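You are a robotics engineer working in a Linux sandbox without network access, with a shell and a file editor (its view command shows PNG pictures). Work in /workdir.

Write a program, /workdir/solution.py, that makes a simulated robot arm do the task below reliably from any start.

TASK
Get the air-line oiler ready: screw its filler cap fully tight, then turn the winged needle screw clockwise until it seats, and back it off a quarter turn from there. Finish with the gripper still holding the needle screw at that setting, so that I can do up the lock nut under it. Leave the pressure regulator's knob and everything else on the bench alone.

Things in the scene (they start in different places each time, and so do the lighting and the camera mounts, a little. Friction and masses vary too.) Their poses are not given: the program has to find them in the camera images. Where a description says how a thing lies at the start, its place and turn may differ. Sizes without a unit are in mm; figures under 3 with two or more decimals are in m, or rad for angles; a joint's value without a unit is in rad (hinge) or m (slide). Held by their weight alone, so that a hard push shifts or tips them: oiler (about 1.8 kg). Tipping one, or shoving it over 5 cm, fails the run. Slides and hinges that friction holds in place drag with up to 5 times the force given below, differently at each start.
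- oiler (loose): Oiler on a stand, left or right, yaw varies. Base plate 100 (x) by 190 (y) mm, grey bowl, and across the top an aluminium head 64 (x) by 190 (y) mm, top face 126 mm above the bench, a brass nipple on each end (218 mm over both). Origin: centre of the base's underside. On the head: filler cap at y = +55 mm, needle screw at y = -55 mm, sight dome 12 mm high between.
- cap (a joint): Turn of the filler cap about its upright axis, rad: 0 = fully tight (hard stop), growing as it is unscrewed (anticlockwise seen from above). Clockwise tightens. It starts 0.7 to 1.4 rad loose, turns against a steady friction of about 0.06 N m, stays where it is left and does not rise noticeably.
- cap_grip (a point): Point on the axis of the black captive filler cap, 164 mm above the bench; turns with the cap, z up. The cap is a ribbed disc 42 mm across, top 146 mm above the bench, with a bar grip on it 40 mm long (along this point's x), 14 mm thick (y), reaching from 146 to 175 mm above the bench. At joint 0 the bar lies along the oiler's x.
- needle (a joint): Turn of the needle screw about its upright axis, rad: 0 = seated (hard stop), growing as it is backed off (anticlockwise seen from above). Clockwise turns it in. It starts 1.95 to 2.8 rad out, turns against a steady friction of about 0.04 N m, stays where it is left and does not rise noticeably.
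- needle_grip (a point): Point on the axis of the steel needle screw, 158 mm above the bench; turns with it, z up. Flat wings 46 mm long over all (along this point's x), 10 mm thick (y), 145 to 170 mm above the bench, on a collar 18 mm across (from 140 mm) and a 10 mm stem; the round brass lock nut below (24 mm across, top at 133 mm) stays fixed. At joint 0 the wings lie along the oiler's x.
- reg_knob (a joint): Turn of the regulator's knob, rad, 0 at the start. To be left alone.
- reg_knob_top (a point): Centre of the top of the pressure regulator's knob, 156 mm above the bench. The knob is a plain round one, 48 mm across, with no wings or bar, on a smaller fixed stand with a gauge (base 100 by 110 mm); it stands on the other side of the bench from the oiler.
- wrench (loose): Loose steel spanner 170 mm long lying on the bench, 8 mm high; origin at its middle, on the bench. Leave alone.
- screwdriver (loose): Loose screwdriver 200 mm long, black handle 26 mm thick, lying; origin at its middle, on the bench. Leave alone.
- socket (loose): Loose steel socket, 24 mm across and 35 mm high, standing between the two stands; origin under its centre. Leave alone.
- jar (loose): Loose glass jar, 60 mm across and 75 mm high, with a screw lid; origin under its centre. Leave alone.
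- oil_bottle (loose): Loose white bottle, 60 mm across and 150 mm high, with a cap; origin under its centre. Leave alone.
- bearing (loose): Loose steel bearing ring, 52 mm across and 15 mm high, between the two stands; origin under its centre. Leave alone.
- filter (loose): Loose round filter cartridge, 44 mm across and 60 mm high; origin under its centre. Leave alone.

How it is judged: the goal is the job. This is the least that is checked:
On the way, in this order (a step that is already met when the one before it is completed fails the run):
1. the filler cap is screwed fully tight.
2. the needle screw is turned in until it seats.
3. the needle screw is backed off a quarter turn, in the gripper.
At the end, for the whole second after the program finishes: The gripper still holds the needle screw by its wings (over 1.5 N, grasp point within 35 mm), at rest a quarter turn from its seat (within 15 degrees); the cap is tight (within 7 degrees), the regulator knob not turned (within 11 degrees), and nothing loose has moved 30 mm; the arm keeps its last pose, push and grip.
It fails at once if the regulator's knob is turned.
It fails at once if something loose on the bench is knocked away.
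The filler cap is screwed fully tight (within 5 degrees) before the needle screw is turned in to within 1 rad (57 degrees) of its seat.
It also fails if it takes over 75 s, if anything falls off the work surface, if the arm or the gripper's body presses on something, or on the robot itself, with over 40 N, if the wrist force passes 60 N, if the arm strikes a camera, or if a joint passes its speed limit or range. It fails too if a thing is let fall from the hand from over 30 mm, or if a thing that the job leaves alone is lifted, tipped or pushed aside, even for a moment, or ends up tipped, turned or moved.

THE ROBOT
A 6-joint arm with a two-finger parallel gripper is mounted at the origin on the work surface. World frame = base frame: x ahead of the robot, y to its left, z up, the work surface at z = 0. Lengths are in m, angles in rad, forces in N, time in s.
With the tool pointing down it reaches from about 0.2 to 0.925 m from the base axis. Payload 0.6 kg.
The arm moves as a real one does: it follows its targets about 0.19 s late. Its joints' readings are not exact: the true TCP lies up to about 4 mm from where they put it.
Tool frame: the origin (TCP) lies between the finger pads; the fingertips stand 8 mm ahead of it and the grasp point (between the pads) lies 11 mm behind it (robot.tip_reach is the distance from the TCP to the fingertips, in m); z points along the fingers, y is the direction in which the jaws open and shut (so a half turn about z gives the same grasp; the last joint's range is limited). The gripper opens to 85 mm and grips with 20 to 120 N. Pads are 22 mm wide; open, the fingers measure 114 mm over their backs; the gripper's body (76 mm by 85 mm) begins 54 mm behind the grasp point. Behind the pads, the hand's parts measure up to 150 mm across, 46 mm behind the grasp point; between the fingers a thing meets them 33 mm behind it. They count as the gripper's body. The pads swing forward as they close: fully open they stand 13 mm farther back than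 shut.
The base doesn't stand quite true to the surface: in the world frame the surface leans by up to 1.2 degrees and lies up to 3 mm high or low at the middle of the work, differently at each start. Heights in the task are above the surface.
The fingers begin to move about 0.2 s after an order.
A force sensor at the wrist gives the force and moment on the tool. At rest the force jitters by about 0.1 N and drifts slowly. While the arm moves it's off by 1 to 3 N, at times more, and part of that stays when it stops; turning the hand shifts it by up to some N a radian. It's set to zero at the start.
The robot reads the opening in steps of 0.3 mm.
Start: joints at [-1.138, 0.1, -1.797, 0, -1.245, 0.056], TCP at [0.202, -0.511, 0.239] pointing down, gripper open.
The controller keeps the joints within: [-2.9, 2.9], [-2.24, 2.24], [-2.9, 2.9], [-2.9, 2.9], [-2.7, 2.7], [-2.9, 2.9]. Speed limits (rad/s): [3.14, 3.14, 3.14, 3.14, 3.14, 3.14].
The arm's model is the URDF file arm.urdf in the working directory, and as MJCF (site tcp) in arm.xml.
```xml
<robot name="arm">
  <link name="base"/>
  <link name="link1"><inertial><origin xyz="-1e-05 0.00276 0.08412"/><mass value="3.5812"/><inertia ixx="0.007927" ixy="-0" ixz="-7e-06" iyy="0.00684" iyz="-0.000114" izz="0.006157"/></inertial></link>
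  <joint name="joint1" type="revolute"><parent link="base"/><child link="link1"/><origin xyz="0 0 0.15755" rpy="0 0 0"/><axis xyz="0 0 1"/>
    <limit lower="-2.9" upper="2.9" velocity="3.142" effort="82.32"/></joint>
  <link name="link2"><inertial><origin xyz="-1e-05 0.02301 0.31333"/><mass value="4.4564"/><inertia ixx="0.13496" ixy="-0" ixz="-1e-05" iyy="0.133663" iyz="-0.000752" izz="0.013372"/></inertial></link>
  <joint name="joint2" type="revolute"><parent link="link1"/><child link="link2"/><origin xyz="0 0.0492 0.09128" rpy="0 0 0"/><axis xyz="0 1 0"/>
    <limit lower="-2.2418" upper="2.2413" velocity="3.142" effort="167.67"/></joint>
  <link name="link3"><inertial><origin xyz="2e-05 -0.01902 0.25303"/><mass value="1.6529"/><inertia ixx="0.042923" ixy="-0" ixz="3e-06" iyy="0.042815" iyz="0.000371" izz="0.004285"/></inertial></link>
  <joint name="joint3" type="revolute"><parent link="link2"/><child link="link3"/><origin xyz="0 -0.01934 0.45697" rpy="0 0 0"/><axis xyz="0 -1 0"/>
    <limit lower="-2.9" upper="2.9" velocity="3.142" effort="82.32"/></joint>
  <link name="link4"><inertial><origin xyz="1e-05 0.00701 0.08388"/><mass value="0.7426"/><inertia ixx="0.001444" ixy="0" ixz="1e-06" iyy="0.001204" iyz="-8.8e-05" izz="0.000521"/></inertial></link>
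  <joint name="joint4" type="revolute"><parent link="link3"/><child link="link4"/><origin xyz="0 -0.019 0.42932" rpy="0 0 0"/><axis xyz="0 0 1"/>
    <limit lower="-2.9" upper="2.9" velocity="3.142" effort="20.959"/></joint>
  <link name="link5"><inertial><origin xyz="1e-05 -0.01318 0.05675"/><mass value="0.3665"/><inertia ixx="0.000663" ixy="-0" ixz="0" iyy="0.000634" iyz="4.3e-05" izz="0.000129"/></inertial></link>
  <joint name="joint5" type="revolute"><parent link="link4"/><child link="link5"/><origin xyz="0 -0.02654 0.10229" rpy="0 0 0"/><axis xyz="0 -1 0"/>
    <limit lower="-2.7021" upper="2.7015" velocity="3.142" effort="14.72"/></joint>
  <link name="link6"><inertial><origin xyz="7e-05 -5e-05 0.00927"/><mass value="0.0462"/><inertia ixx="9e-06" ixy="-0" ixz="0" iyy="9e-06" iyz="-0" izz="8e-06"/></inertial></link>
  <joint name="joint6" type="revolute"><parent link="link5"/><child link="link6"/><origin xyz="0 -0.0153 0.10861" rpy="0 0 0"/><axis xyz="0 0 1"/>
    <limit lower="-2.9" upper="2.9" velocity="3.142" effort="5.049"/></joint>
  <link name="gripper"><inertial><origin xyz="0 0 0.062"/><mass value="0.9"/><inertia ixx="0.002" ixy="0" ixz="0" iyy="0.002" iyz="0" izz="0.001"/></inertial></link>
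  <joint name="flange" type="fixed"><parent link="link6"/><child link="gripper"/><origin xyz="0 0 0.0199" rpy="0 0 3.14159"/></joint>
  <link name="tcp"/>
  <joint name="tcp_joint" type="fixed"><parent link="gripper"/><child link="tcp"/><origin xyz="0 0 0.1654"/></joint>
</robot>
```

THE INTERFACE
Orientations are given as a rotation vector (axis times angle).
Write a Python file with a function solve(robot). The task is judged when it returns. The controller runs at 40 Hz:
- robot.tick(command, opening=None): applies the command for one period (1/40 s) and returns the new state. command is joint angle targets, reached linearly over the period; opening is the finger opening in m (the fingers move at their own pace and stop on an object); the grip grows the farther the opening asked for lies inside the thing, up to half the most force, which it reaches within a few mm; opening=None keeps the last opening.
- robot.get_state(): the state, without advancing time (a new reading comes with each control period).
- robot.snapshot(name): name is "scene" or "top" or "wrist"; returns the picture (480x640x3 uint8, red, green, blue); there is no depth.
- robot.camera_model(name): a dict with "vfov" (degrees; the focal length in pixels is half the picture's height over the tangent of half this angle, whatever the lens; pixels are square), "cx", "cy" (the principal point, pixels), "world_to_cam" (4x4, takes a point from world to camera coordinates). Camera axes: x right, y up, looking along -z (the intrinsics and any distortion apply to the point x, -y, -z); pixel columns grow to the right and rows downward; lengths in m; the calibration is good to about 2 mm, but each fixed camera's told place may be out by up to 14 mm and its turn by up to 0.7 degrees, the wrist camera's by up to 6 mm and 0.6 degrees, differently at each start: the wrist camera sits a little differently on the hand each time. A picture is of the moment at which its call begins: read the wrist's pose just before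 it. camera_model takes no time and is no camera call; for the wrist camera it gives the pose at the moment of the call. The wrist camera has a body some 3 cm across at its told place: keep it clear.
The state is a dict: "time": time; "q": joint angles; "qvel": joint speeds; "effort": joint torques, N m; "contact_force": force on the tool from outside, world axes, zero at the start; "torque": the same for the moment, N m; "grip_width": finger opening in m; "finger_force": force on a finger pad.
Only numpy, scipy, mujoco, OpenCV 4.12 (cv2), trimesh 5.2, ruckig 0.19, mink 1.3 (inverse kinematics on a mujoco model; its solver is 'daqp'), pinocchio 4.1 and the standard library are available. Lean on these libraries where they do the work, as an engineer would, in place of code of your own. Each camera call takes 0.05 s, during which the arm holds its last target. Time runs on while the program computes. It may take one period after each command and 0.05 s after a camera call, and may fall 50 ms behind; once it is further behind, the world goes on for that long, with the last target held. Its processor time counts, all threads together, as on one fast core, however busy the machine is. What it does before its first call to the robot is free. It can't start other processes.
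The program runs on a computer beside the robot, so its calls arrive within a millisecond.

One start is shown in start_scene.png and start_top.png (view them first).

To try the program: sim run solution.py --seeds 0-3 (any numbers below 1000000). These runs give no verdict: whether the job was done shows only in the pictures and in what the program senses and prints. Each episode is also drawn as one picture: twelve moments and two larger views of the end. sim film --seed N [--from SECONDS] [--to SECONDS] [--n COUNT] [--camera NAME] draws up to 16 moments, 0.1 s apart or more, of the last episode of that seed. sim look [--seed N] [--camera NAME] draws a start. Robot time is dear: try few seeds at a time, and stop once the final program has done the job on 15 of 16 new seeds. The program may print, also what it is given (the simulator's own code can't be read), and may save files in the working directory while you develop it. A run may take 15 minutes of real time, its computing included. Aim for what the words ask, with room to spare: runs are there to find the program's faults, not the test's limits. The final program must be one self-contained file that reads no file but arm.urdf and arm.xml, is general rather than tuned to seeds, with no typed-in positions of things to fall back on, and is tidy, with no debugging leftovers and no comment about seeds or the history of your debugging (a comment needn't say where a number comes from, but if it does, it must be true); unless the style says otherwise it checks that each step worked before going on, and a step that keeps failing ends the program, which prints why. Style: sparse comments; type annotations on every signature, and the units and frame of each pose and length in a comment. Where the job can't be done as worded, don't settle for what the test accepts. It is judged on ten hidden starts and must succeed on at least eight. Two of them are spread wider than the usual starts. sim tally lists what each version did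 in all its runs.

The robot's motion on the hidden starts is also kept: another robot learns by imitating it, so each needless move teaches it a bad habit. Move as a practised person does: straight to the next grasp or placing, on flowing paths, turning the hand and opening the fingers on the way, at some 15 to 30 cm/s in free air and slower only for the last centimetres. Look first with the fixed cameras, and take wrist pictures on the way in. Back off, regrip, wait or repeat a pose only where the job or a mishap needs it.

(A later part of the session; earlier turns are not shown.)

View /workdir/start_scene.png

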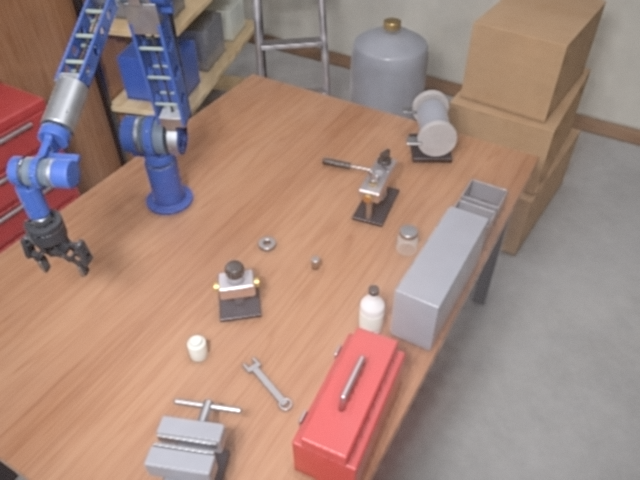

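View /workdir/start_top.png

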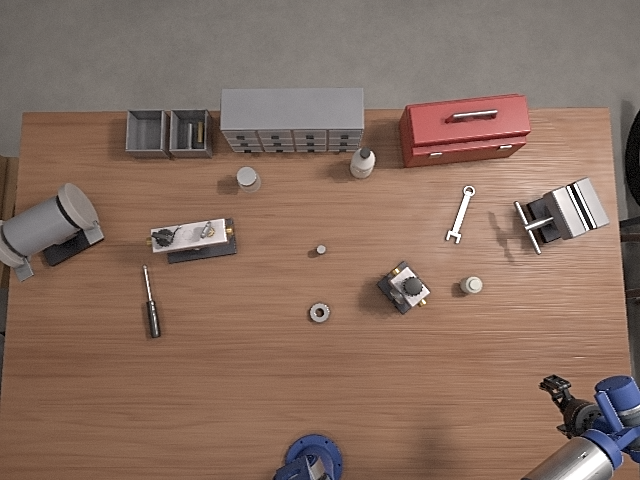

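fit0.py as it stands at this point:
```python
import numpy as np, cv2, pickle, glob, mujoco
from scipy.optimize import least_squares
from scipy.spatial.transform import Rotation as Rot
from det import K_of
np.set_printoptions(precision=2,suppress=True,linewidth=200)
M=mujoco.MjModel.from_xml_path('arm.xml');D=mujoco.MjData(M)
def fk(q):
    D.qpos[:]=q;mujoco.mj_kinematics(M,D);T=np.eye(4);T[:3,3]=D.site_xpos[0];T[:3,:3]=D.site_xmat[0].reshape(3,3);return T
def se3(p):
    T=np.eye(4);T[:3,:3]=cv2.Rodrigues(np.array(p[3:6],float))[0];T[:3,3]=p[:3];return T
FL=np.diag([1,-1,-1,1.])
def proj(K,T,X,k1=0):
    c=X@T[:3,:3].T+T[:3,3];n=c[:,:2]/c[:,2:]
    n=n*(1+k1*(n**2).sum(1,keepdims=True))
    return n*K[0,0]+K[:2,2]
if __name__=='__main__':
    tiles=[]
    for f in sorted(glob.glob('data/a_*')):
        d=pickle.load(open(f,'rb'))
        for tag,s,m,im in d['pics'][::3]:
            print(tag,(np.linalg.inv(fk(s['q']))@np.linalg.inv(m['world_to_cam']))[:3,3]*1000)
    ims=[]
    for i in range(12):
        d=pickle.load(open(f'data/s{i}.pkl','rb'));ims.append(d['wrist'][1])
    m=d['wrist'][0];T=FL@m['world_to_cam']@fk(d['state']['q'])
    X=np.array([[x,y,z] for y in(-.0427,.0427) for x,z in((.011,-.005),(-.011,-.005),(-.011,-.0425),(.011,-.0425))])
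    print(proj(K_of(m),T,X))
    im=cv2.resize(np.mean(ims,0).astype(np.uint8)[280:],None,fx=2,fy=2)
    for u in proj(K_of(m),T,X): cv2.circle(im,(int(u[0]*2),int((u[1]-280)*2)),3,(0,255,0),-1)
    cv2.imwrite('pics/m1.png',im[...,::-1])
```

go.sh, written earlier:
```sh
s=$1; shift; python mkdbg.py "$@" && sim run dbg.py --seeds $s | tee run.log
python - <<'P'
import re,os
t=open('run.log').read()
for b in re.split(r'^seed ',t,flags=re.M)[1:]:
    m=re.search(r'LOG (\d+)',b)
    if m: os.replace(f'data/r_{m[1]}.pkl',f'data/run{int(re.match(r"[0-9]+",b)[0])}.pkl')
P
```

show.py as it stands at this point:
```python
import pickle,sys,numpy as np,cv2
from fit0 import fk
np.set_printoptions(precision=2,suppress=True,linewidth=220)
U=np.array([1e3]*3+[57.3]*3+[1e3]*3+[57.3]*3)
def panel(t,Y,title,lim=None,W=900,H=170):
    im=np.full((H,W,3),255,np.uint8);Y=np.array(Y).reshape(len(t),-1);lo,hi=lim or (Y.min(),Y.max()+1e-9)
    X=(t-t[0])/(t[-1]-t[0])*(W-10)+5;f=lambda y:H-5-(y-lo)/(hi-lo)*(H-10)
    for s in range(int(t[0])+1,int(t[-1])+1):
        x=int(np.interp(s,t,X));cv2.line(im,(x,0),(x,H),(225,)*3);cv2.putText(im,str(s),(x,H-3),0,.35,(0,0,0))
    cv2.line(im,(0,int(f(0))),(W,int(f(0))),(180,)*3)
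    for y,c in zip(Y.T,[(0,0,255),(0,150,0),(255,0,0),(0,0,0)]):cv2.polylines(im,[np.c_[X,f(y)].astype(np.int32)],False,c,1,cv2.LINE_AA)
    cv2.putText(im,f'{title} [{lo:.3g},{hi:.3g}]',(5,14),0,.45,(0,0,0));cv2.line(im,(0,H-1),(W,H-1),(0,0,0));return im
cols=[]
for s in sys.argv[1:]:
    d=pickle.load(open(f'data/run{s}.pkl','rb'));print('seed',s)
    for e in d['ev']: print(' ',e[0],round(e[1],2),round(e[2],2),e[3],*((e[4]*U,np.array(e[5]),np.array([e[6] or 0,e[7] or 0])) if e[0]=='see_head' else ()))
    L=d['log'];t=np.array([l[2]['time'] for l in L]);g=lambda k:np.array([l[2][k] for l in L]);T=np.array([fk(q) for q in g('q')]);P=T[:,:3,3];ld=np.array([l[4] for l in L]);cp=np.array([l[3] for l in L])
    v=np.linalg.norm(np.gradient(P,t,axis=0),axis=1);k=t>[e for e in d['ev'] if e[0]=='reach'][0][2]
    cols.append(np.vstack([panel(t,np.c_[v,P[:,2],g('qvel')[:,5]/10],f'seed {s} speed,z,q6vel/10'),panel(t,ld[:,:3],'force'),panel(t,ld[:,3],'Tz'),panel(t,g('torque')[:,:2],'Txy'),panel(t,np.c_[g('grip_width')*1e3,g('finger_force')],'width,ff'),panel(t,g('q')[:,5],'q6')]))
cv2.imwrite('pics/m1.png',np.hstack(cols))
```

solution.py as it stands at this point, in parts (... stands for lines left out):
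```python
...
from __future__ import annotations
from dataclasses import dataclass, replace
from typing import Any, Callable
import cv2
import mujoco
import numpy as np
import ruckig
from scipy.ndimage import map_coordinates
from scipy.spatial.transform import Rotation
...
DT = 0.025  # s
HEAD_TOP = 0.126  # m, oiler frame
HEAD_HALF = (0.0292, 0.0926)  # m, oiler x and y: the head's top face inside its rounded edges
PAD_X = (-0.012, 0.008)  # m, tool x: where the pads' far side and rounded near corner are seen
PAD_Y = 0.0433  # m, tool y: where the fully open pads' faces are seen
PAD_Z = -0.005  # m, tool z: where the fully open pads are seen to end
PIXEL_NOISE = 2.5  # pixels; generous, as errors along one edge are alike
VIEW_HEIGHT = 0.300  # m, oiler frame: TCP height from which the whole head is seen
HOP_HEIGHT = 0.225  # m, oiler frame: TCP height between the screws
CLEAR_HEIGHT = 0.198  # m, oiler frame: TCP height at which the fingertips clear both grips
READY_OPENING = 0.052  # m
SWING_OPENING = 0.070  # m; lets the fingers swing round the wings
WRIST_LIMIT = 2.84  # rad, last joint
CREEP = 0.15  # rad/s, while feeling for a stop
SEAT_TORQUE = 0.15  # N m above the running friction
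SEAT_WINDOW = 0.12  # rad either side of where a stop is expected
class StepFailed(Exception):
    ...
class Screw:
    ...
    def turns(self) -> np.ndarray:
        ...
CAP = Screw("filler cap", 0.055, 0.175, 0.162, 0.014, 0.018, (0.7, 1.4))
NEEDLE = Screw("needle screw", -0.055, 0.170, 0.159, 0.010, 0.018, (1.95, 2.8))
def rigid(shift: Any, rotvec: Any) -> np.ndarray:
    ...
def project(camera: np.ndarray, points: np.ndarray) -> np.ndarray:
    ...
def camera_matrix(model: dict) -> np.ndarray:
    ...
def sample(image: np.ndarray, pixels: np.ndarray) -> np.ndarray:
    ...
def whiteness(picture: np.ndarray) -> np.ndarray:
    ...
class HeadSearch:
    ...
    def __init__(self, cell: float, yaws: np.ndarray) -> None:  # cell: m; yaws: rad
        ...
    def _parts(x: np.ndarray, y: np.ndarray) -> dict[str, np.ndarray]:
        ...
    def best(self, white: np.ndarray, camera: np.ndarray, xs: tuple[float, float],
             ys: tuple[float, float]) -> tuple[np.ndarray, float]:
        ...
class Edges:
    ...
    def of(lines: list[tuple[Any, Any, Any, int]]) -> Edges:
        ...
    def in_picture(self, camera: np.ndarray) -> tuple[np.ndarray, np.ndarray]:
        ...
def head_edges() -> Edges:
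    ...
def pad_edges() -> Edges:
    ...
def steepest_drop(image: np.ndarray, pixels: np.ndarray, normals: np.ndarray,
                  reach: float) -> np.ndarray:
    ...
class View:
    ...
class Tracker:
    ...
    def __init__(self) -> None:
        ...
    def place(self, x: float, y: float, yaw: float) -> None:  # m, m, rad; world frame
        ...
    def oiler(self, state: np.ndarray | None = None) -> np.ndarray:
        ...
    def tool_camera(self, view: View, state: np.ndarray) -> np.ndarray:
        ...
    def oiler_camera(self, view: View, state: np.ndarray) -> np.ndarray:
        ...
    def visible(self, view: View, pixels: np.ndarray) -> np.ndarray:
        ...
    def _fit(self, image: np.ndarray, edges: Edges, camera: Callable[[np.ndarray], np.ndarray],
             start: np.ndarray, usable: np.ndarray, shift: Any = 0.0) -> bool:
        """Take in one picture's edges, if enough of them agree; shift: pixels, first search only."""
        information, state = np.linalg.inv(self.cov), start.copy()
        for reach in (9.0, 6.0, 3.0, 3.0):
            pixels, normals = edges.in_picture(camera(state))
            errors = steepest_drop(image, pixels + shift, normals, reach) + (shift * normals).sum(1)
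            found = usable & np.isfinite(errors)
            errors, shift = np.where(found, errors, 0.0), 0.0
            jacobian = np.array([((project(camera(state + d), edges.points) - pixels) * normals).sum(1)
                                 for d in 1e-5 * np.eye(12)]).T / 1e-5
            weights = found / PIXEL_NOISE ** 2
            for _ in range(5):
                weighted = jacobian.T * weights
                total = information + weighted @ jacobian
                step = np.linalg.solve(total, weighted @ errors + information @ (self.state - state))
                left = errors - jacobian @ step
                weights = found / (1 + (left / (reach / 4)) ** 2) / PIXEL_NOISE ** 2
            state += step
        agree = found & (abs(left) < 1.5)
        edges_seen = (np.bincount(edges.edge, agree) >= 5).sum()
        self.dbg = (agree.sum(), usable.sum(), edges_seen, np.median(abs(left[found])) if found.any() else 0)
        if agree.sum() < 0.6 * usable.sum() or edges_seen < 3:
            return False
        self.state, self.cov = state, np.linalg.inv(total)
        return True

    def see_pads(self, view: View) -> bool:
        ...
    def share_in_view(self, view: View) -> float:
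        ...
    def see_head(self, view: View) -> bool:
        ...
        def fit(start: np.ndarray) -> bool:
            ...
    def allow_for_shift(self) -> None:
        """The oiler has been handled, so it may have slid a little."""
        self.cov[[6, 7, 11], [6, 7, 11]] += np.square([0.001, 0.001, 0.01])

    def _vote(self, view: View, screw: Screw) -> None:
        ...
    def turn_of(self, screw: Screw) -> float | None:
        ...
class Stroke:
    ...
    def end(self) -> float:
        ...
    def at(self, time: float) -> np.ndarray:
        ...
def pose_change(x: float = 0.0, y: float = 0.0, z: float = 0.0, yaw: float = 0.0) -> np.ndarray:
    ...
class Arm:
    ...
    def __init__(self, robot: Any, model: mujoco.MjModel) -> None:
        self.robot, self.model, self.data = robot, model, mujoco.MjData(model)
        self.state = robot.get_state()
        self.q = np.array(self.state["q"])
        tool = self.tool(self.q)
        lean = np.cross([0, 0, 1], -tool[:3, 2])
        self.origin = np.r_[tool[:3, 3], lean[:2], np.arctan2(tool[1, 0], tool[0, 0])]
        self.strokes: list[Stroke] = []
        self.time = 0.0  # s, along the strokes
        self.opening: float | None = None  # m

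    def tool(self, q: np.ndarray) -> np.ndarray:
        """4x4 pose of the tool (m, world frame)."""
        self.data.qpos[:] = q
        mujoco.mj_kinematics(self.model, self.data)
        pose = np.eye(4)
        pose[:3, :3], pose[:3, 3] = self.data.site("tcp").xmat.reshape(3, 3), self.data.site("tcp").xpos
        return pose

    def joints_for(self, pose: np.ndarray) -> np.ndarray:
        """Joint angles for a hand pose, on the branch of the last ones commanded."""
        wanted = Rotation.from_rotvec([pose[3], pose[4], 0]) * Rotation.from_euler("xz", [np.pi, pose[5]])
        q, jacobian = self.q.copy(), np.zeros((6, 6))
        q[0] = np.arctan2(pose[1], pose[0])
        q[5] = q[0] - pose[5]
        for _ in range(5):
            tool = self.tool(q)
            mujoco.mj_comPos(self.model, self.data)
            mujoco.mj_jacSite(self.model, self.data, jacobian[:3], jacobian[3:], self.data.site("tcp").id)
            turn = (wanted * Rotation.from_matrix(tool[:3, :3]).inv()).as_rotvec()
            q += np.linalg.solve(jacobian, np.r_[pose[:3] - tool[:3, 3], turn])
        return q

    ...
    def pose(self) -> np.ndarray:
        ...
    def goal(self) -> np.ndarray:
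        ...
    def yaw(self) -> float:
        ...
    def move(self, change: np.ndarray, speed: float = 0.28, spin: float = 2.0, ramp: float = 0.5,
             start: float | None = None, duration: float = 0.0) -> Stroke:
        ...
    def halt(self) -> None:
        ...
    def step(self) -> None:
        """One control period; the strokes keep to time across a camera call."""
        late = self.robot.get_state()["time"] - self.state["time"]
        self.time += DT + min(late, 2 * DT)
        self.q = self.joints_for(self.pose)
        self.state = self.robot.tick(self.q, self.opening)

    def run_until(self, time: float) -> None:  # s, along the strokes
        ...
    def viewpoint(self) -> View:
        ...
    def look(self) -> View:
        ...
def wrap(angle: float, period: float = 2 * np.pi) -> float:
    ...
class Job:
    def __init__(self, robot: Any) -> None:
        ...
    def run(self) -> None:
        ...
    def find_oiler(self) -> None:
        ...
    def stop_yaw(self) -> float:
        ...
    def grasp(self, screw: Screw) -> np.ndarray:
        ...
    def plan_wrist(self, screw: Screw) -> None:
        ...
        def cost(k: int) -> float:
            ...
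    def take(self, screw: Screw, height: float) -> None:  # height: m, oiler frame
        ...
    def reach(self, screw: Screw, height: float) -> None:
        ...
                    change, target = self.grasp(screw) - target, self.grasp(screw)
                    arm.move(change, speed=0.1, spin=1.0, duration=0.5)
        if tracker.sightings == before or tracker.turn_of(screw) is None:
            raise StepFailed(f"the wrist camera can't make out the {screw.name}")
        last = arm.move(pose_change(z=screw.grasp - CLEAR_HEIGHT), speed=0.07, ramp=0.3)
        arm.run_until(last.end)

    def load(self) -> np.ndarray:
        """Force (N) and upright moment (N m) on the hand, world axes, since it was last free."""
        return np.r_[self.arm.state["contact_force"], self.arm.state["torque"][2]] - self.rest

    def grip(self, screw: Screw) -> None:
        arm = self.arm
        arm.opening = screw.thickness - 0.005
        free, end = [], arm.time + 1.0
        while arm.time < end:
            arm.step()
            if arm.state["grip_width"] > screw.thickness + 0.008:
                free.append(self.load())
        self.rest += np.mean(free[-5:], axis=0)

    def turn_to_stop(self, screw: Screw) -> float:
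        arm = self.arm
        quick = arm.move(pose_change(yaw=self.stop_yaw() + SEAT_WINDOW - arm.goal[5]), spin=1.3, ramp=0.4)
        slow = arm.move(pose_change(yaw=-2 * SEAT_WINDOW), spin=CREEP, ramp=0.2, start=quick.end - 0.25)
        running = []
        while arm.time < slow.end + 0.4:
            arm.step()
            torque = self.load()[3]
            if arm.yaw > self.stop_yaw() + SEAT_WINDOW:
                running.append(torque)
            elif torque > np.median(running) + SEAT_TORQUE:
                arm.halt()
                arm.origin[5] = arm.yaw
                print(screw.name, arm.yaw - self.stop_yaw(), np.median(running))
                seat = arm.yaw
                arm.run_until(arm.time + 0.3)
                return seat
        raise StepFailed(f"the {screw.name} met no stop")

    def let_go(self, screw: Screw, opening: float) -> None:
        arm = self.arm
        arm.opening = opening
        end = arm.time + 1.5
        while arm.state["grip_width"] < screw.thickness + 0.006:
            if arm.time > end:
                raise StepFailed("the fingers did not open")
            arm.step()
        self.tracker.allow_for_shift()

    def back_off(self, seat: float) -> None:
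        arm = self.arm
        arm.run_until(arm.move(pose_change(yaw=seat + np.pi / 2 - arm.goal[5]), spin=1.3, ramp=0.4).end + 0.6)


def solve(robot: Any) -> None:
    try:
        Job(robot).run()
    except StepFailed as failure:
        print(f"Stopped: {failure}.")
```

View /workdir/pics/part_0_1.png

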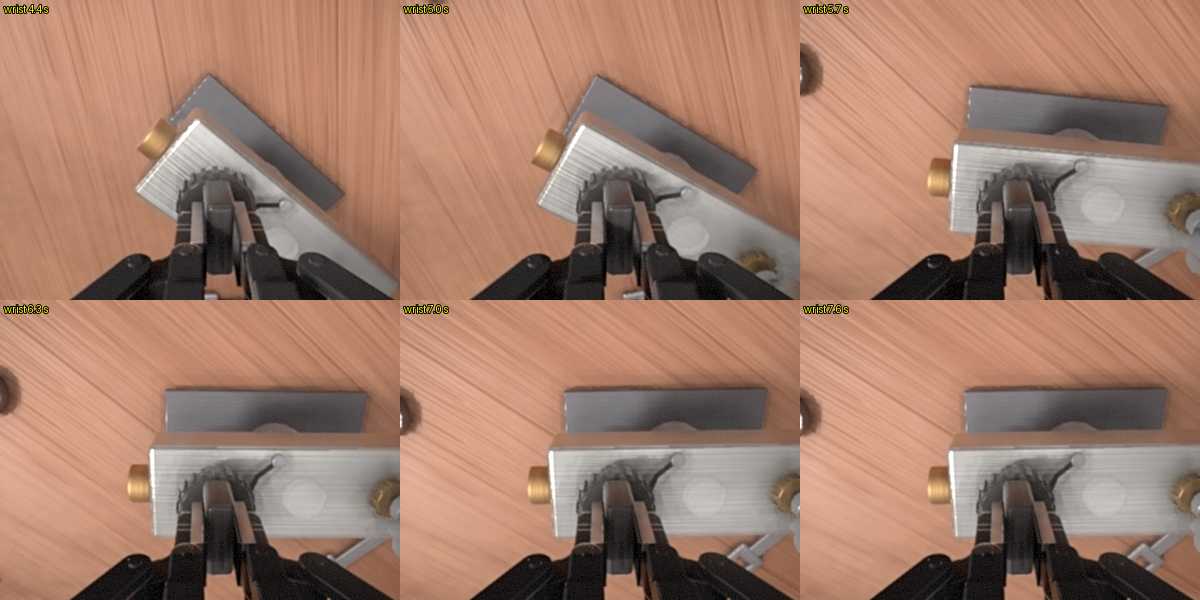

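```bash
cd /workdir; python - <<'E'
a=open('solution.py').read()
i=a.index('    def load(self)');j=a.index('def solve(')
a=a[:i]+'''    def load(self) -> np.ndarray:
        """Force (N) and upright moment (N m) on the hand, world axes, since it was last free."""
        return np.r_[self.arm.state["contact_force"], self.arm.state["torque"][2]] - self.rest

    def hold(self, press: float) -> None:
        """One period with a screw in the hand, pressing down with the given force (N)."""
        self.arm.origin[2] += PRESS_GAIN * (self.load()[2] - press) * DT
        self.arm.step()

    def grip(self, screw: Screw) -> None:
        arm = self.arm
        arm.opening = screw.thickness - 0.005
        free, end = [], arm.time + 1.0
        while arm.state["finger_force"] < 20 and arm.time < end:
            arm.step()
            if arm.state["grip_width"] > screw.thickness + 0.008:
                free.append(self.load())
        self.rest += np.mean(free[-5:], axis=0)
        end = arm.time + 1.5
        while arm.time < end:
            self.hold(PRESS)

    def turn_to_stop(self, screw: Screw) -> float:
        arm = self.arm
        quick = arm.move(pose_change(yaw=self.stop_yaw() + SEAT_WINDOW - arm.goal[5]), spin=1.3, ramp=0.4)
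        slow = arm.move(pose_change(yaw=-2 * SEAT_WINDOW), spin=CREEP, ramp=0.2, start=quick.end - 0.25)
        running = []
        while arm.time < slow.end + 0.4:
            self.hold(PRESS)
            torque = self.load()[3]
            if arm.yaw > self.stop_yaw() + SEAT_WINDOW:
                running.append(torque)
            elif torque > np.median(running) + SEAT_TORQUE:
                arm.halt()
                arm.origin[5] = arm.yaw
                print(screw.name, arm.yaw - self.stop_yaw(), np.median(running))
                seat = arm.yaw
                self.tracker.allow_for_shift()
                print(self.tracker.see_head(arm.look()), arm.yaw - self.stop_yaw())
                return seat
        raise StepFailed(f"the {screw.name} met no stop")

    def let_go(self, screw: Screw, opening: float) -> None:
        arm = self.arm
        arm.opening = opening
        end = arm.time + 1.5
        while arm.state["grip_width"] < screw.thickness + 0.006:
            if arm.time > end:
                raise StepFailed("the fingers did not open")
            self.hold(0.0)
        self.tracker.allow_for_shift()

    def back_off(self, seat: float) -> None:
        arm = self.arm
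        end = arm.move(pose_change(yaw=seat + np.pi / 2 - arm.goal[5]), spin=1.3, ramp=0.4).end
        while arm.time < end + 0.8:
            self.hold(PRESS if arm.time < end else 0.0)
        self.tracker.allow_for_shift()
        print(self.tracker.see_head(arm.look()), arm.yaw - self.stop_yaw())


'''+a[j:]
a=a.replace('CREEP = ','PRESS = 22.0  # N; bearing down keeps the stand from turning with the screw\nPRESS_GAIN = 0.00012  # m/s per N\nCREEP = ')
a=a.replace('edges_seen < 3','edges_seen < (2 if self.sightings else 3)')
open('solution.py','w').write(a)
E
sed -i "s/panel(t,g('q')\[:,5\],'q6')/panel(t,np.clip(np.c_[cp[:,2],P[:,2]]*1e3-P[-1,2]*1e3,-8,8),'zcmd,z')/" show.py
bash go.sh 1-2; python show.py 1 2
```

View /workdir/pics/m1.png

```text
seed 1: ran (18.67 s, 0.12 s of it while the program computed)
  peaks (forces smoothed over 0.04 s; joint_speed as a share of its limit): {'wrist_N': 20.44, 'joint_speed': 0.4}
  printed:
    filler cap -0.014399078747094785 0.27077076424636526
    True -0.022131576680283538
    needle screw -0.016502512675708125 0.08124034561857897
    True -0.013077826933500791
    True 1.5607550384379072
    LOG 111010759
seed 2: ran (20.97 s)
  peaks (forces smoothed over 0.04 s; joint_speed as a share of its limit): {'wrist_N': 24.35, 'joint_speed': 0.66}
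  printed:
    filler cap -0.03915343165148816 0.2026117513772141
    True -0.03543826676985801
    needle screw -0.01312441614412585 0.09446522799243733
    True -0.012450204608814852
    True 1.5610598823578026
    LOG 97574082
seed 1 drawn, picture: /workdir/pics/film_20_1.png
seed 2 drawn, picture: /workdir/pics/film_20_2.png
2 run
seed 1
  find_oiler 0.0 0.1 None
  see_head 1.85 1.85 True [   4.05    3.72    0.59   -0.14    0.08    0.1   601.84 -263.89   -0.19    0.02   -0.     41.43] [53.   56.    3.    0.15] [0 0]
  see_head 2.17 2.17 True [   4.15    3.5     0.74   -0.21    0.02    0.06  601.67 -264.1     0.22   -0.01   -0.03   41.59] [65.   66.    3.    0.31] [0.71 0.  ]
  see_head 2.5 2.5 True [   4.28    3.53    0.84   -0.21   -0.04    0.08  601.53 -264.45    0.25   -0.     -0.04   41.59] [61.   64.    3.    0.26] [0.71 0.  ]
  reach 0.1 3.5 None
  grip 3.5 5.47 None
  see_head 7.33 7.33 True [   4.44    3.66    0.93   -0.18   -0.11    0.11  601.34 -265.42    0.16    0.06   -0.03   42.03] [30.   31.    2.    0.29] [0.71 0.  ]
  turn_to_stop 5.47 7.33 0.7113481021557657
  let_go 7.33 7.6 None
  see_head 8.15 8.15 True [   4.43    3.69    0.92   -0.17   -0.11    0.12  601.19 -265.88    0.23    0.04   -0.02   41.52] [43.   48.    2.    0.24] [0.71 0.  ]
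  see_head 8.45 8.45 True [   4.26    3.7     0.79   -0.18   -0.02    0.15  600.72 -265.81    0.08    0.01    0.14   41.36] [71.   77.    4.    0.38] [0.71 2.58]
  reach 7.6 9.53 None
  grip 9.53 11.53 None
  see_head 14.82 14.82 True [   4.27    3.75    0.8    -0.16   -0.03    0.15  600.55 -265.72    0.05    0.05    0.17   41.17] [30.   30.    2.    0.23] [0.71 2.58]
  turn_to_stop 11.53 14.82 -2.436227566973586
  see_head 17.25 17.25 True [   4.26    3.78    0.81   -0.15   -0.03    0.15  600.98 -266.13   -0.19    0.1     0.27   40.94] [28.   28.    3.    0.78] [0.71 2.58]
  back_off 14.82 17.25 None
seed 2
  find_oiler 0.0 0.1 None
  see_head 2.85 2.85 True [  6.11  -1.06  -0.65   0.06   0.08  -0.14 412.14 223.85   3.66   0.04  -0.05 -18.92] [70.   73.    3.    0.27] [0.  2.4]
  see_head 3.17 3.17 True [  6.25  -0.31  -0.72   0.24   0.05   0.06 412.81 224.6    3.99   0.07  -0.06 -19.1 ] [85.   88.    4.    0.19] [1.15 2.4 ]
  see_head 3.5 3.5 True [  6.37  -0.26  -0.68   0.23   0.01   0.1  412.81 224.31   3.73   0.31  -0.17 -19.31] [75.   78.    4.    0.42] [1.15 2.4 ]
  see_head 3.83 3.83 True [  6.3   -0.27  -0.75   0.21   0.05   0.12 413.14 224.28   3.55   0.4   -0.24 -19.41] [64.  69.   4.   0.7] [1.15 2.4 ]
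  reach 0.1 4.78 None
  grip 4.78 6.75 None
  see_head 9.1 9.1 True [  6.22  -0.32  -0.79   0.19   0.09   0.12 413.56 224.41   3.49   0.4   -0.23 -19.62] [19.   30.    2.    0.51] [1.15 2.4 ]
  turn_to_stop 6.75 9.1 -0.37791215917242726
  let_go 9.1 9.38 None
  see_head 9.93 9.93 True [  6.2   -0.31  -0.83   0.19   0.1    0.12 413.2  225.35   3.53   0.41  -0.22 -20.18] [32.   47.    2.    0.61] [1.15 2.4 ]
  see_head 10.22 10.22 True [  6.1   -0.44  -0.87   0.14   0.14   0.11 412.96 225.55   3.13   0.49  -0.15 -20.33] [46.   67.    4.    0.55] [1.15 2.4 ]
  see_head 10.53 10.53 True [  6.08  -0.54  -0.75   0.07   0.13   0.13 412.3  225.71   3.1    0.46  -0.06 -20.69] [52.   67.    3.    0.58] [1.15 2.4 ]
  see_head 10.82 10.82 True [  6.25  -0.38  -0.52   0.1    0.02   0.17 411.62 225.95   2.68   0.65  -0.1  -21.02] [75.   88.    4.    0.42] [1.15 2.4 ]
  see_head 11.12 11.12 True [  6.3   -0.23  -0.41   0.14  -0.02   0.21 411.22 226.     2.47   0.75  -0.16 -21.17] [67.   74.    4.    0.51] [1.15 2.42]
  reach 9.38 12.1 None
  grip 12.1 14.1 None
  see_head 17.25 17.25 True [  6.25  -0.27  -0.39   0.12  -0.01   0.2  412.   226.06   2.32   0.74  -0.15 -21.21] [28.   35.    2.    0.44] [1.15 2.42]
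  turn_to_stop 14.1 17.25 -0.38252088293997244
  see_head 19.68 19.68 True [  6.26  -0.29  -0.4    0.12  -0.02   0.2  412.28 225.97   2.41   0.74  -0.16 -21.4 ] [34.   34.    2.    0.26] [1.15 2.42]
  back_off 17.25 19.68 None
```

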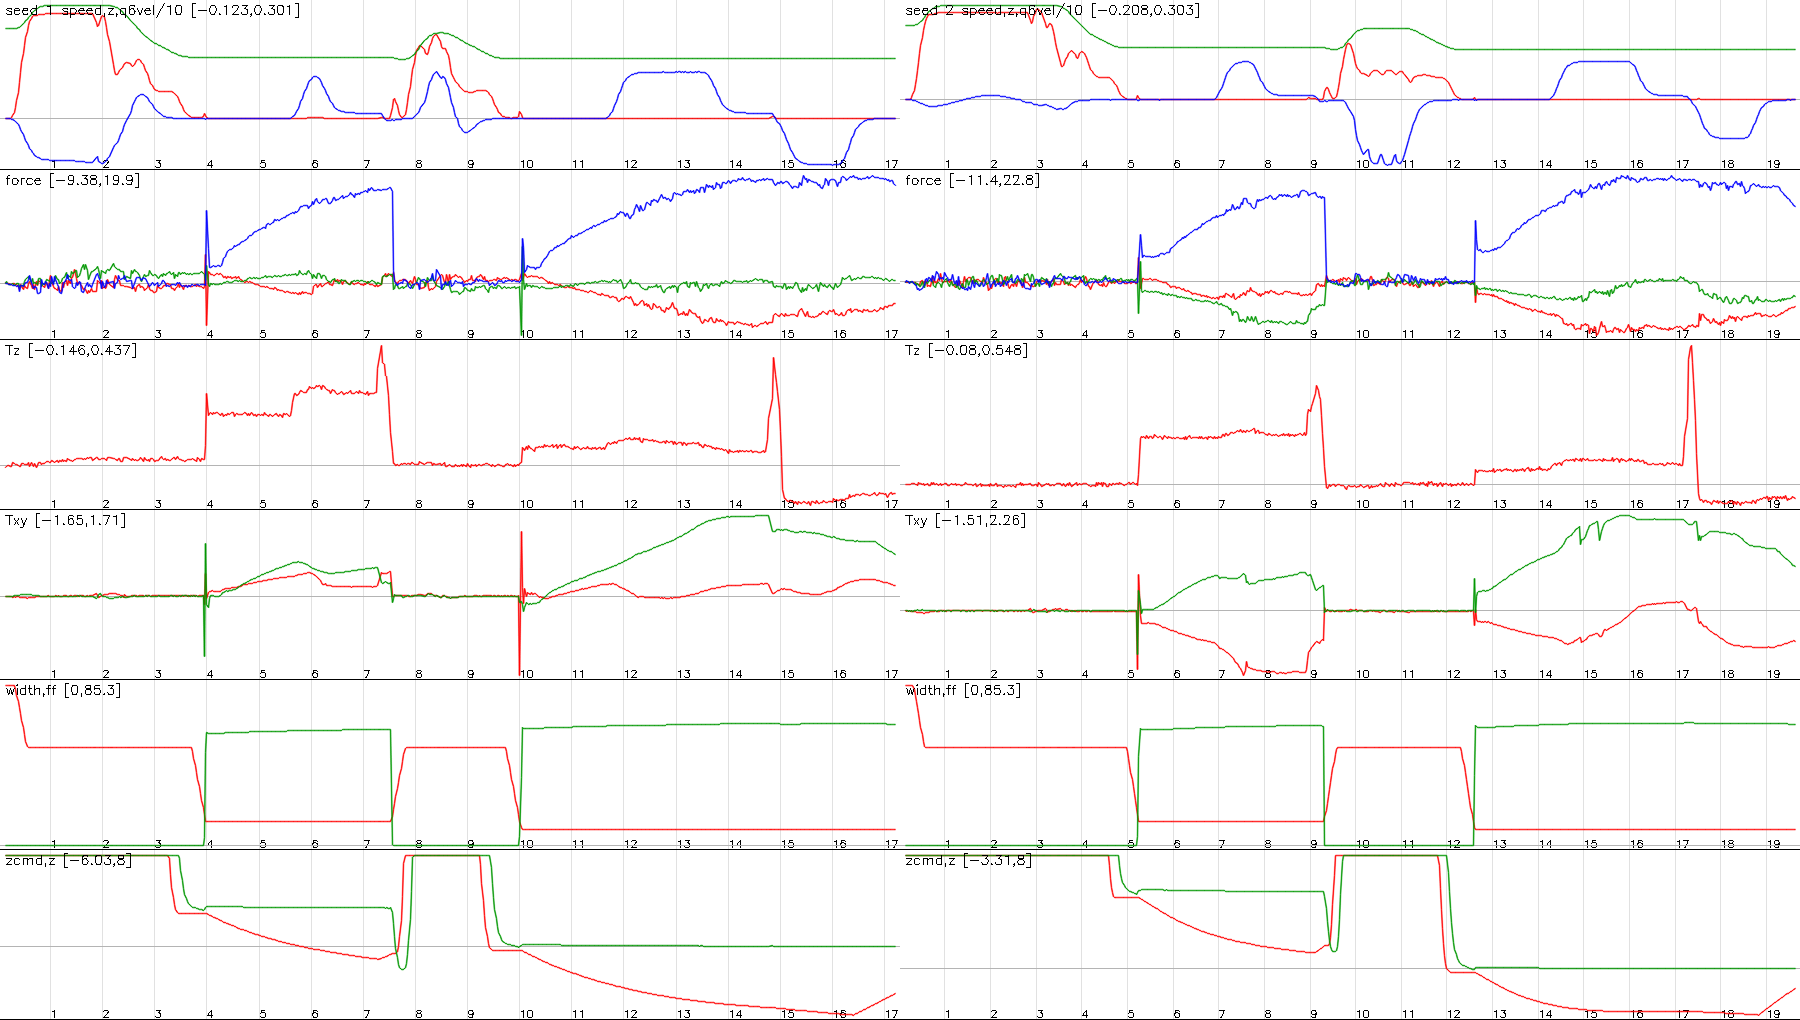

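```bash
cd /workdir; cat > stiff.py <<'E'
import pickle,sys,numpy as np,mujoco
from fit0 import M,D
np.set_printoptions(precision=3,suppress=True,linewidth=200)
for s in sys.argv[1:]:
    d=pickle.load(open(f'data/run{s}.pkl','rb'));L=d['log']
    for e in d['ev']:
        if e[0]!='grip':continue
        end=[x for x in d['ev'] if x[0]=='turn_to_stop' and x[1]>=e[2]-.01][0][2]
        A=[];B=[];E=[]
        for i,l in enumerate(L):
            st=l[2]
            if e[1]+.7<st['time']<end-.3:
                D.qpos[:]=st['q'];mujoco.mj_kinematics(M,D);mujoco.mj_comPos(M,D);J=np.zeros((6,6));mujoco.mj_jacBody(M,D,J[:3],J[3:],M.body('gripper').id)
                A.append(-J.T@np.r_[st['contact_force'],st['torque']]);B.append(L[i-7][0]-st['q']);E.append(st['effort'])
        A,B,E=map(np.array,(A,B,E))
        print(s,'tau range',np.ptp(A,axis=0),'\n  K',np.array([np.polyfit(B[:,j],A[:,j],1)[0] for j in range(6)]),'\n  Keff',np.array([np.polyfit(B[:,j],E[:,j],1)[0] for j in range(6)]),'corr',np.array([np.corrcoef(B[:,j],A[:,j])[0,1] for j in range(6)]))
        print('  end',A[-1],B[-1]*1e3)
E
python stiff.py 1 2
```

```text
1 tau range [1.164 7.931 5.366 0.668 1.316 0.117] 
  K [12359.115  2248.424  1660.819  1032.959   320.044     1.151] 
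  Keff [-204.25  2212.931 1040.582  334.113  342.135    0.644] corr [0.617 0.994 0.97  0.932 0.975 0.273]
  end [-1.497  9.581 -6.926  0.473  0.742  0.281] [-0.003  3.617 -4.16   0.444  2.38   2.656]
1 tau range [ 3.058 10.734  4.119  1.534  2.932  0.057] 
  K [37457.905  2389.047   995.391  1221.462   421.351     0.06 ] 
  Keff [1981.99  2270.78  1140.082  367.268  346.357    1.324] corr [0.821 0.994 0.959 0.907 0.99  0.043]
  end [ 0.834 12.148 -5.016  1.142  2.646  0.071] [ 0.404  4.481 -4.041  1.786  6.565  2.186]
2 tau range [2.515 6.304 3.123 1.333 2.233 0.05 ] 
  K [1279.419 1949.981  972.67   506.647  371.225    0.686] 
  Keff [1128.353 2147.721 1036.583  365.007  349.401    2.508] corr [0.981 0.992 0.963 0.987 0.995 0.57 ]
  end [ 2.664  8.833 -4.7    1.823  2.521  0.209] [ 2.253  4.063 -4.216  2.926  6.684  3.318]
2 tau range [2.34  6.111 4.467 1.418 2.626 0.044] 
  K [18891.941  2141.054  1376.873   502.94    397.451     0.387] 
  Keff [ -29.33  2090.889  990.499  366.621  343.619    3.895] corr [0.975 0.983 0.91  0.971 0.981 0.325]
  end [-2.1    8.297 -5.119 -0.996  2.999  0.058] [-0.018  3.469 -3.488 -2.352  7.679  2.758]
```

```bash
cd /workdir; python - <<'E'
a=open('solution.py').read()
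a=a.replace('PRESS_GAIN = 0.00012  # m/s per N\n','')
a=a.replace('PRESS = 22.0','JOINT_STIFFNESS = np.array([1130.0, 2200.0, 1040.0, 365.0, 345.0, np.inf])  # N m/rad\nPRESS = 25.0')
a=a.replace('''        self.opening: float | None = None  # m
''','''        self.opening: float | None = None  # m
        self.push = np.zeros(3)  # N, world frame: force to exert at the TCP
''')
a=a.replace('''            mujoco.mj_comPos(self.model, self.data)
            mujoco.mj_jacSite(self.model, self.data, jacobian[:3], jacobian[3:], self.data.site("tcp").id)
''','').replace('q, jacobian = self.q.copy(), np.zeros((6, 6))','q = self.q.copy()').replace('np.linalg.solve(jacobian, np.r_[pose','np.linalg.solve(self.jacobian(q), np.r_[pose')
a=a.replace('''    def joints_for(''','''    def jacobian(self, q: np.ndarray) -> np.ndarray:
        """6x6 Jacobian of the TCP (m and rad, world frame)."""
        self.tool(q)
        mujoco.mj_comPos(self.model, self.data)
        out = np.zeros((6, 6))
        mujoco.mj_jacSite(self.model, self.data, out[:3], out[3:], self.data.site("tcp").id)
        return out

    def joints_for(''')
a=a.replace('''        self.state = self.robot.tick(self.q, self.opening)''','''        wind_up = self.push @ self.jacobian(self.q)[:3] / JOINT_STIFFNESS
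        self.state = self.robot.tick(self.q + wind_up, self.opening)''')
a=a.replace('''        self.arm.origin[2] += PRESS_GAIN * (self.load()[2] - press) * DT
''','''        self.arm.push[2] += np.clip(-press - self.arm.push[2], -120 * DT, 120 * DT)
''')
a=a.replace('''        end = arm.time + 1.5
        while arm.time < end:
            self.hold(PRESS)''','''        end = arm.time + 1.0
        while arm.load_wait(end) if False else (self.load()[2] < 0.6 * PRESS and arm.time < end):
            self.hold(PRESS)''').replace('arm.load_wait(end) if False else (self.load()[2] < 0.6 * PRESS and arm.time < end)','self.load()[2] < 0.5 * PRESS and arm.time < end')
a=a.replace('''        arm.opening = opening
''','''        while arm.push[2] < 0:
            self.hold(0.0)
        arm.opening = opening
''')
a=a.replace('np.square([0.001, 0.001, 0.01])','np.square([0.002, 0.002, 0.03])')
open('solution.py','w').write(a)
E
bash go.sh 2-3; python show.py 2 3
```

View /workdir/pics/m1.png

```text
seed 2: ran (18.37 s)
  peaks (forces smoothed over 0.04 s; joint_speed as a share of its limit): {'wrist_N': 31.48, 'joint_speed': 0.67}
  printed:
    filler cap -0.009714888360019047 0.20610574730315598
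    True -0.009849056148304447
    needle screw -0.012279659948358723 0.07723142801424034
    True -0.016640765599641283
    True 1.5615060064854267
    LOG 97574082
seed 3: ran (15.98 s, 0.26 s of it while the program computed)
  peaks (forces smoothed over 0.04 s; joint_speed as a share of its limit): {'wrist_N': 32.97, 'joint_speed': 0.4}
  printed:
    filler cap -0.015733446301010534 0.18689731032340023
    True 0.008835783721006046
    needle screw -0.007444261896064841 0.17856836643162613
    True -0.0001469715978341668
    True 1.5722378969887434
    LOG 104235915
seed 2 drawn, picture: /workdir/pics/film_22_2.png
seed 3 drawn, picture: /workdir/pics/film_22_3.png
2 run
seed 2
  find_oiler 0.0 0.1 None
  see_head 2.85 2.85 True [  6.11  -1.06  -0.65   0.06   0.08  -0.14 412.14 223.85   3.66   0.04  -0.05 -18.92] [70.   73.    3.    0.27] [0.  2.4]
  see_head 3.17 3.17 True [  6.25  -0.31  -0.72   0.24   0.05   0.06 412.81 224.6    3.99   0.07  -0.06 -19.1 ] [85.   88.    4.    0.19] [1.15 2.4 ]
  see_head 3.5 3.5 True [  6.37  -0.26  -0.68   0.23   0.01   0.1  412.81 224.31   3.73   0.31  -0.17 -19.31] [75.   78.    4.    0.42] [1.15 2.4 ]
  see_head 3.83 3.83 True [  6.3   -0.27  -0.75   0.21   0.05   0.12 413.14 224.28   3.55   0.4   -0.24 -19.41] [64.  69.   4.   0.7] [1.15 2.4 ]
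  reach 0.1 4.78 None
  grip 4.78 5.45 None
  see_head 7.6 7.6 True [  6.39  -0.3   -0.65   0.19   0.     0.13 412.73 222.96   3.49   0.36  -0.22 -19.4 ] [27.   31.    2.    0.57] [1.15 2.4 ]
  turn_to_stop 5.45 7.6 -0.34847361588095815
  let_go 7.6 8.1 None
  see_head 8.65 8.65 True [  6.38  -0.31  -0.66   0.19   0.01   0.13 411.89 223.59   3.47   0.35  -0.22 -19.76] [43.  48.   2.   0.5] [1.15 2.4 ]
  see_head 8.95 8.95 True [  6.38  -0.37  -0.66   0.16   0.01   0.12 411.89 223.59   3.19   0.37  -0.21 -19.58] [57.  65.   3.   0.4] [1.15 2.4 ]
  see_head 9.25 9.25 True [  6.41  -0.4   -0.62   0.14  -0.     0.13 411.74 223.55   2.99   0.34  -0.21 -19.49] [63.   68.    3.    0.56] [1.15 2.4 ]
  see_head 9.55 9.55 True [  6.52  -0.29  -0.51   0.17  -0.06   0.15 411.49 223.65   2.64   0.41  -0.2  -19.48] [81.   86.    4.    0.33] [1.15 2.4 ]
  see_head 9.85 9.85 True [  6.53  -0.22  -0.46   0.19  -0.08   0.17 411.3  223.7    2.48   0.38  -0.24 -19.48] [66.   74.    4.    0.31] [1.15 2.42]
  reach 8.1 10.8 None
  grip 10.8 11.5 None
  see_head 14.65 14.65 True [  6.52  -0.23  -0.45   0.18  -0.08   0.17 412.02 223.69   2.44   0.38  -0.24 -19.23] [30.   34.    2.    0.42] [1.15 2.42]
  turn_to_stop 11.5 14.65 -0.35224221492623725
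  see_head 17.07 17.07 True [  6.51  -0.23  -0.45   0.18  -0.08   0.17 411.88 223.75   2.46   0.37  -0.24 -19.71] [34.  34.   2.   0.2] [1.15 2.42]
  back_off 14.65 17.07 None
seed 3
  find_oiler 0.0 0.31 None
  see_head 1.81 1.81 True [   1.27   -0.39    2.07   -0.12    0.07    0.14  501.8  -275.24   -4.      0.04   -0.      7.36] [52.   56.    3.    0.18] [0.   2.32]
  see_head 2.13 2.13 True [   1.1    -0.64    1.98   -0.22    0.16    0.13  502.26 -276.08   -4.98    0.14   -0.      7.37] [78.   83.    4.    0.24] [0.77 2.28]
  see_head 2.46 2.46 True [   1.15   -0.68    2.01   -0.25    0.14    0.14  502.35 -276.49   -5.23    0.22   -0.02    7.35] [64.   67.    3.    0.32] [0.77 2.28]
  reach 0.31 3.46 None
  grip 3.46 4.13 None
  see_head 6.03 6.03 True [   1.19   -0.69    2.06   -0.26    0.11    0.15  502.96 -277.66   -5.41    0.14   -0.02    5.95] [19.   30.    2.    0.69] [0.77 2.28]
  turn_to_stop 4.13 6.03 0.11261173185769557
  let_go 6.03 6.53 None
  see_head 7.08 7.08 True [   1.18   -0.7     2.05   -0.26    0.12    0.15  501.7  -277.64   -5.46    0.13   -0.03    6.64] [42.   48.    2.    0.28] [0.77 2.28]
  see_head 7.38 7.38 True [   1.08   -0.92    1.98   -0.32    0.17    0.1   501.9  -277.45   -5.42    0.2    -0.07    6.66] [65.   77.    4.    0.37] [0.77 2.28]
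  reach 6.53 8.48 None
  grip 8.48 9.21 None
  see_head 12.21 12.21 True [   1.07   -0.92    1.95   -0.32    0.18    0.09  502.42 -277.01   -5.37    0.21   -0.08    6.24] [27.   29.    2.    0.44] [0.77 2.28]
  turn_to_stop 9.21 12.21 -3.0327574349796182
  see_head 14.63 14.63 True [   1.07   -0.94    1.97   -0.33    0.18    0.09  503.46 -276.64   -5.3     0.17   -0.06    5.95] [27.   28.    3.    0.49] [0.77 2.28]
  back_off 12.21 14.63 None
```

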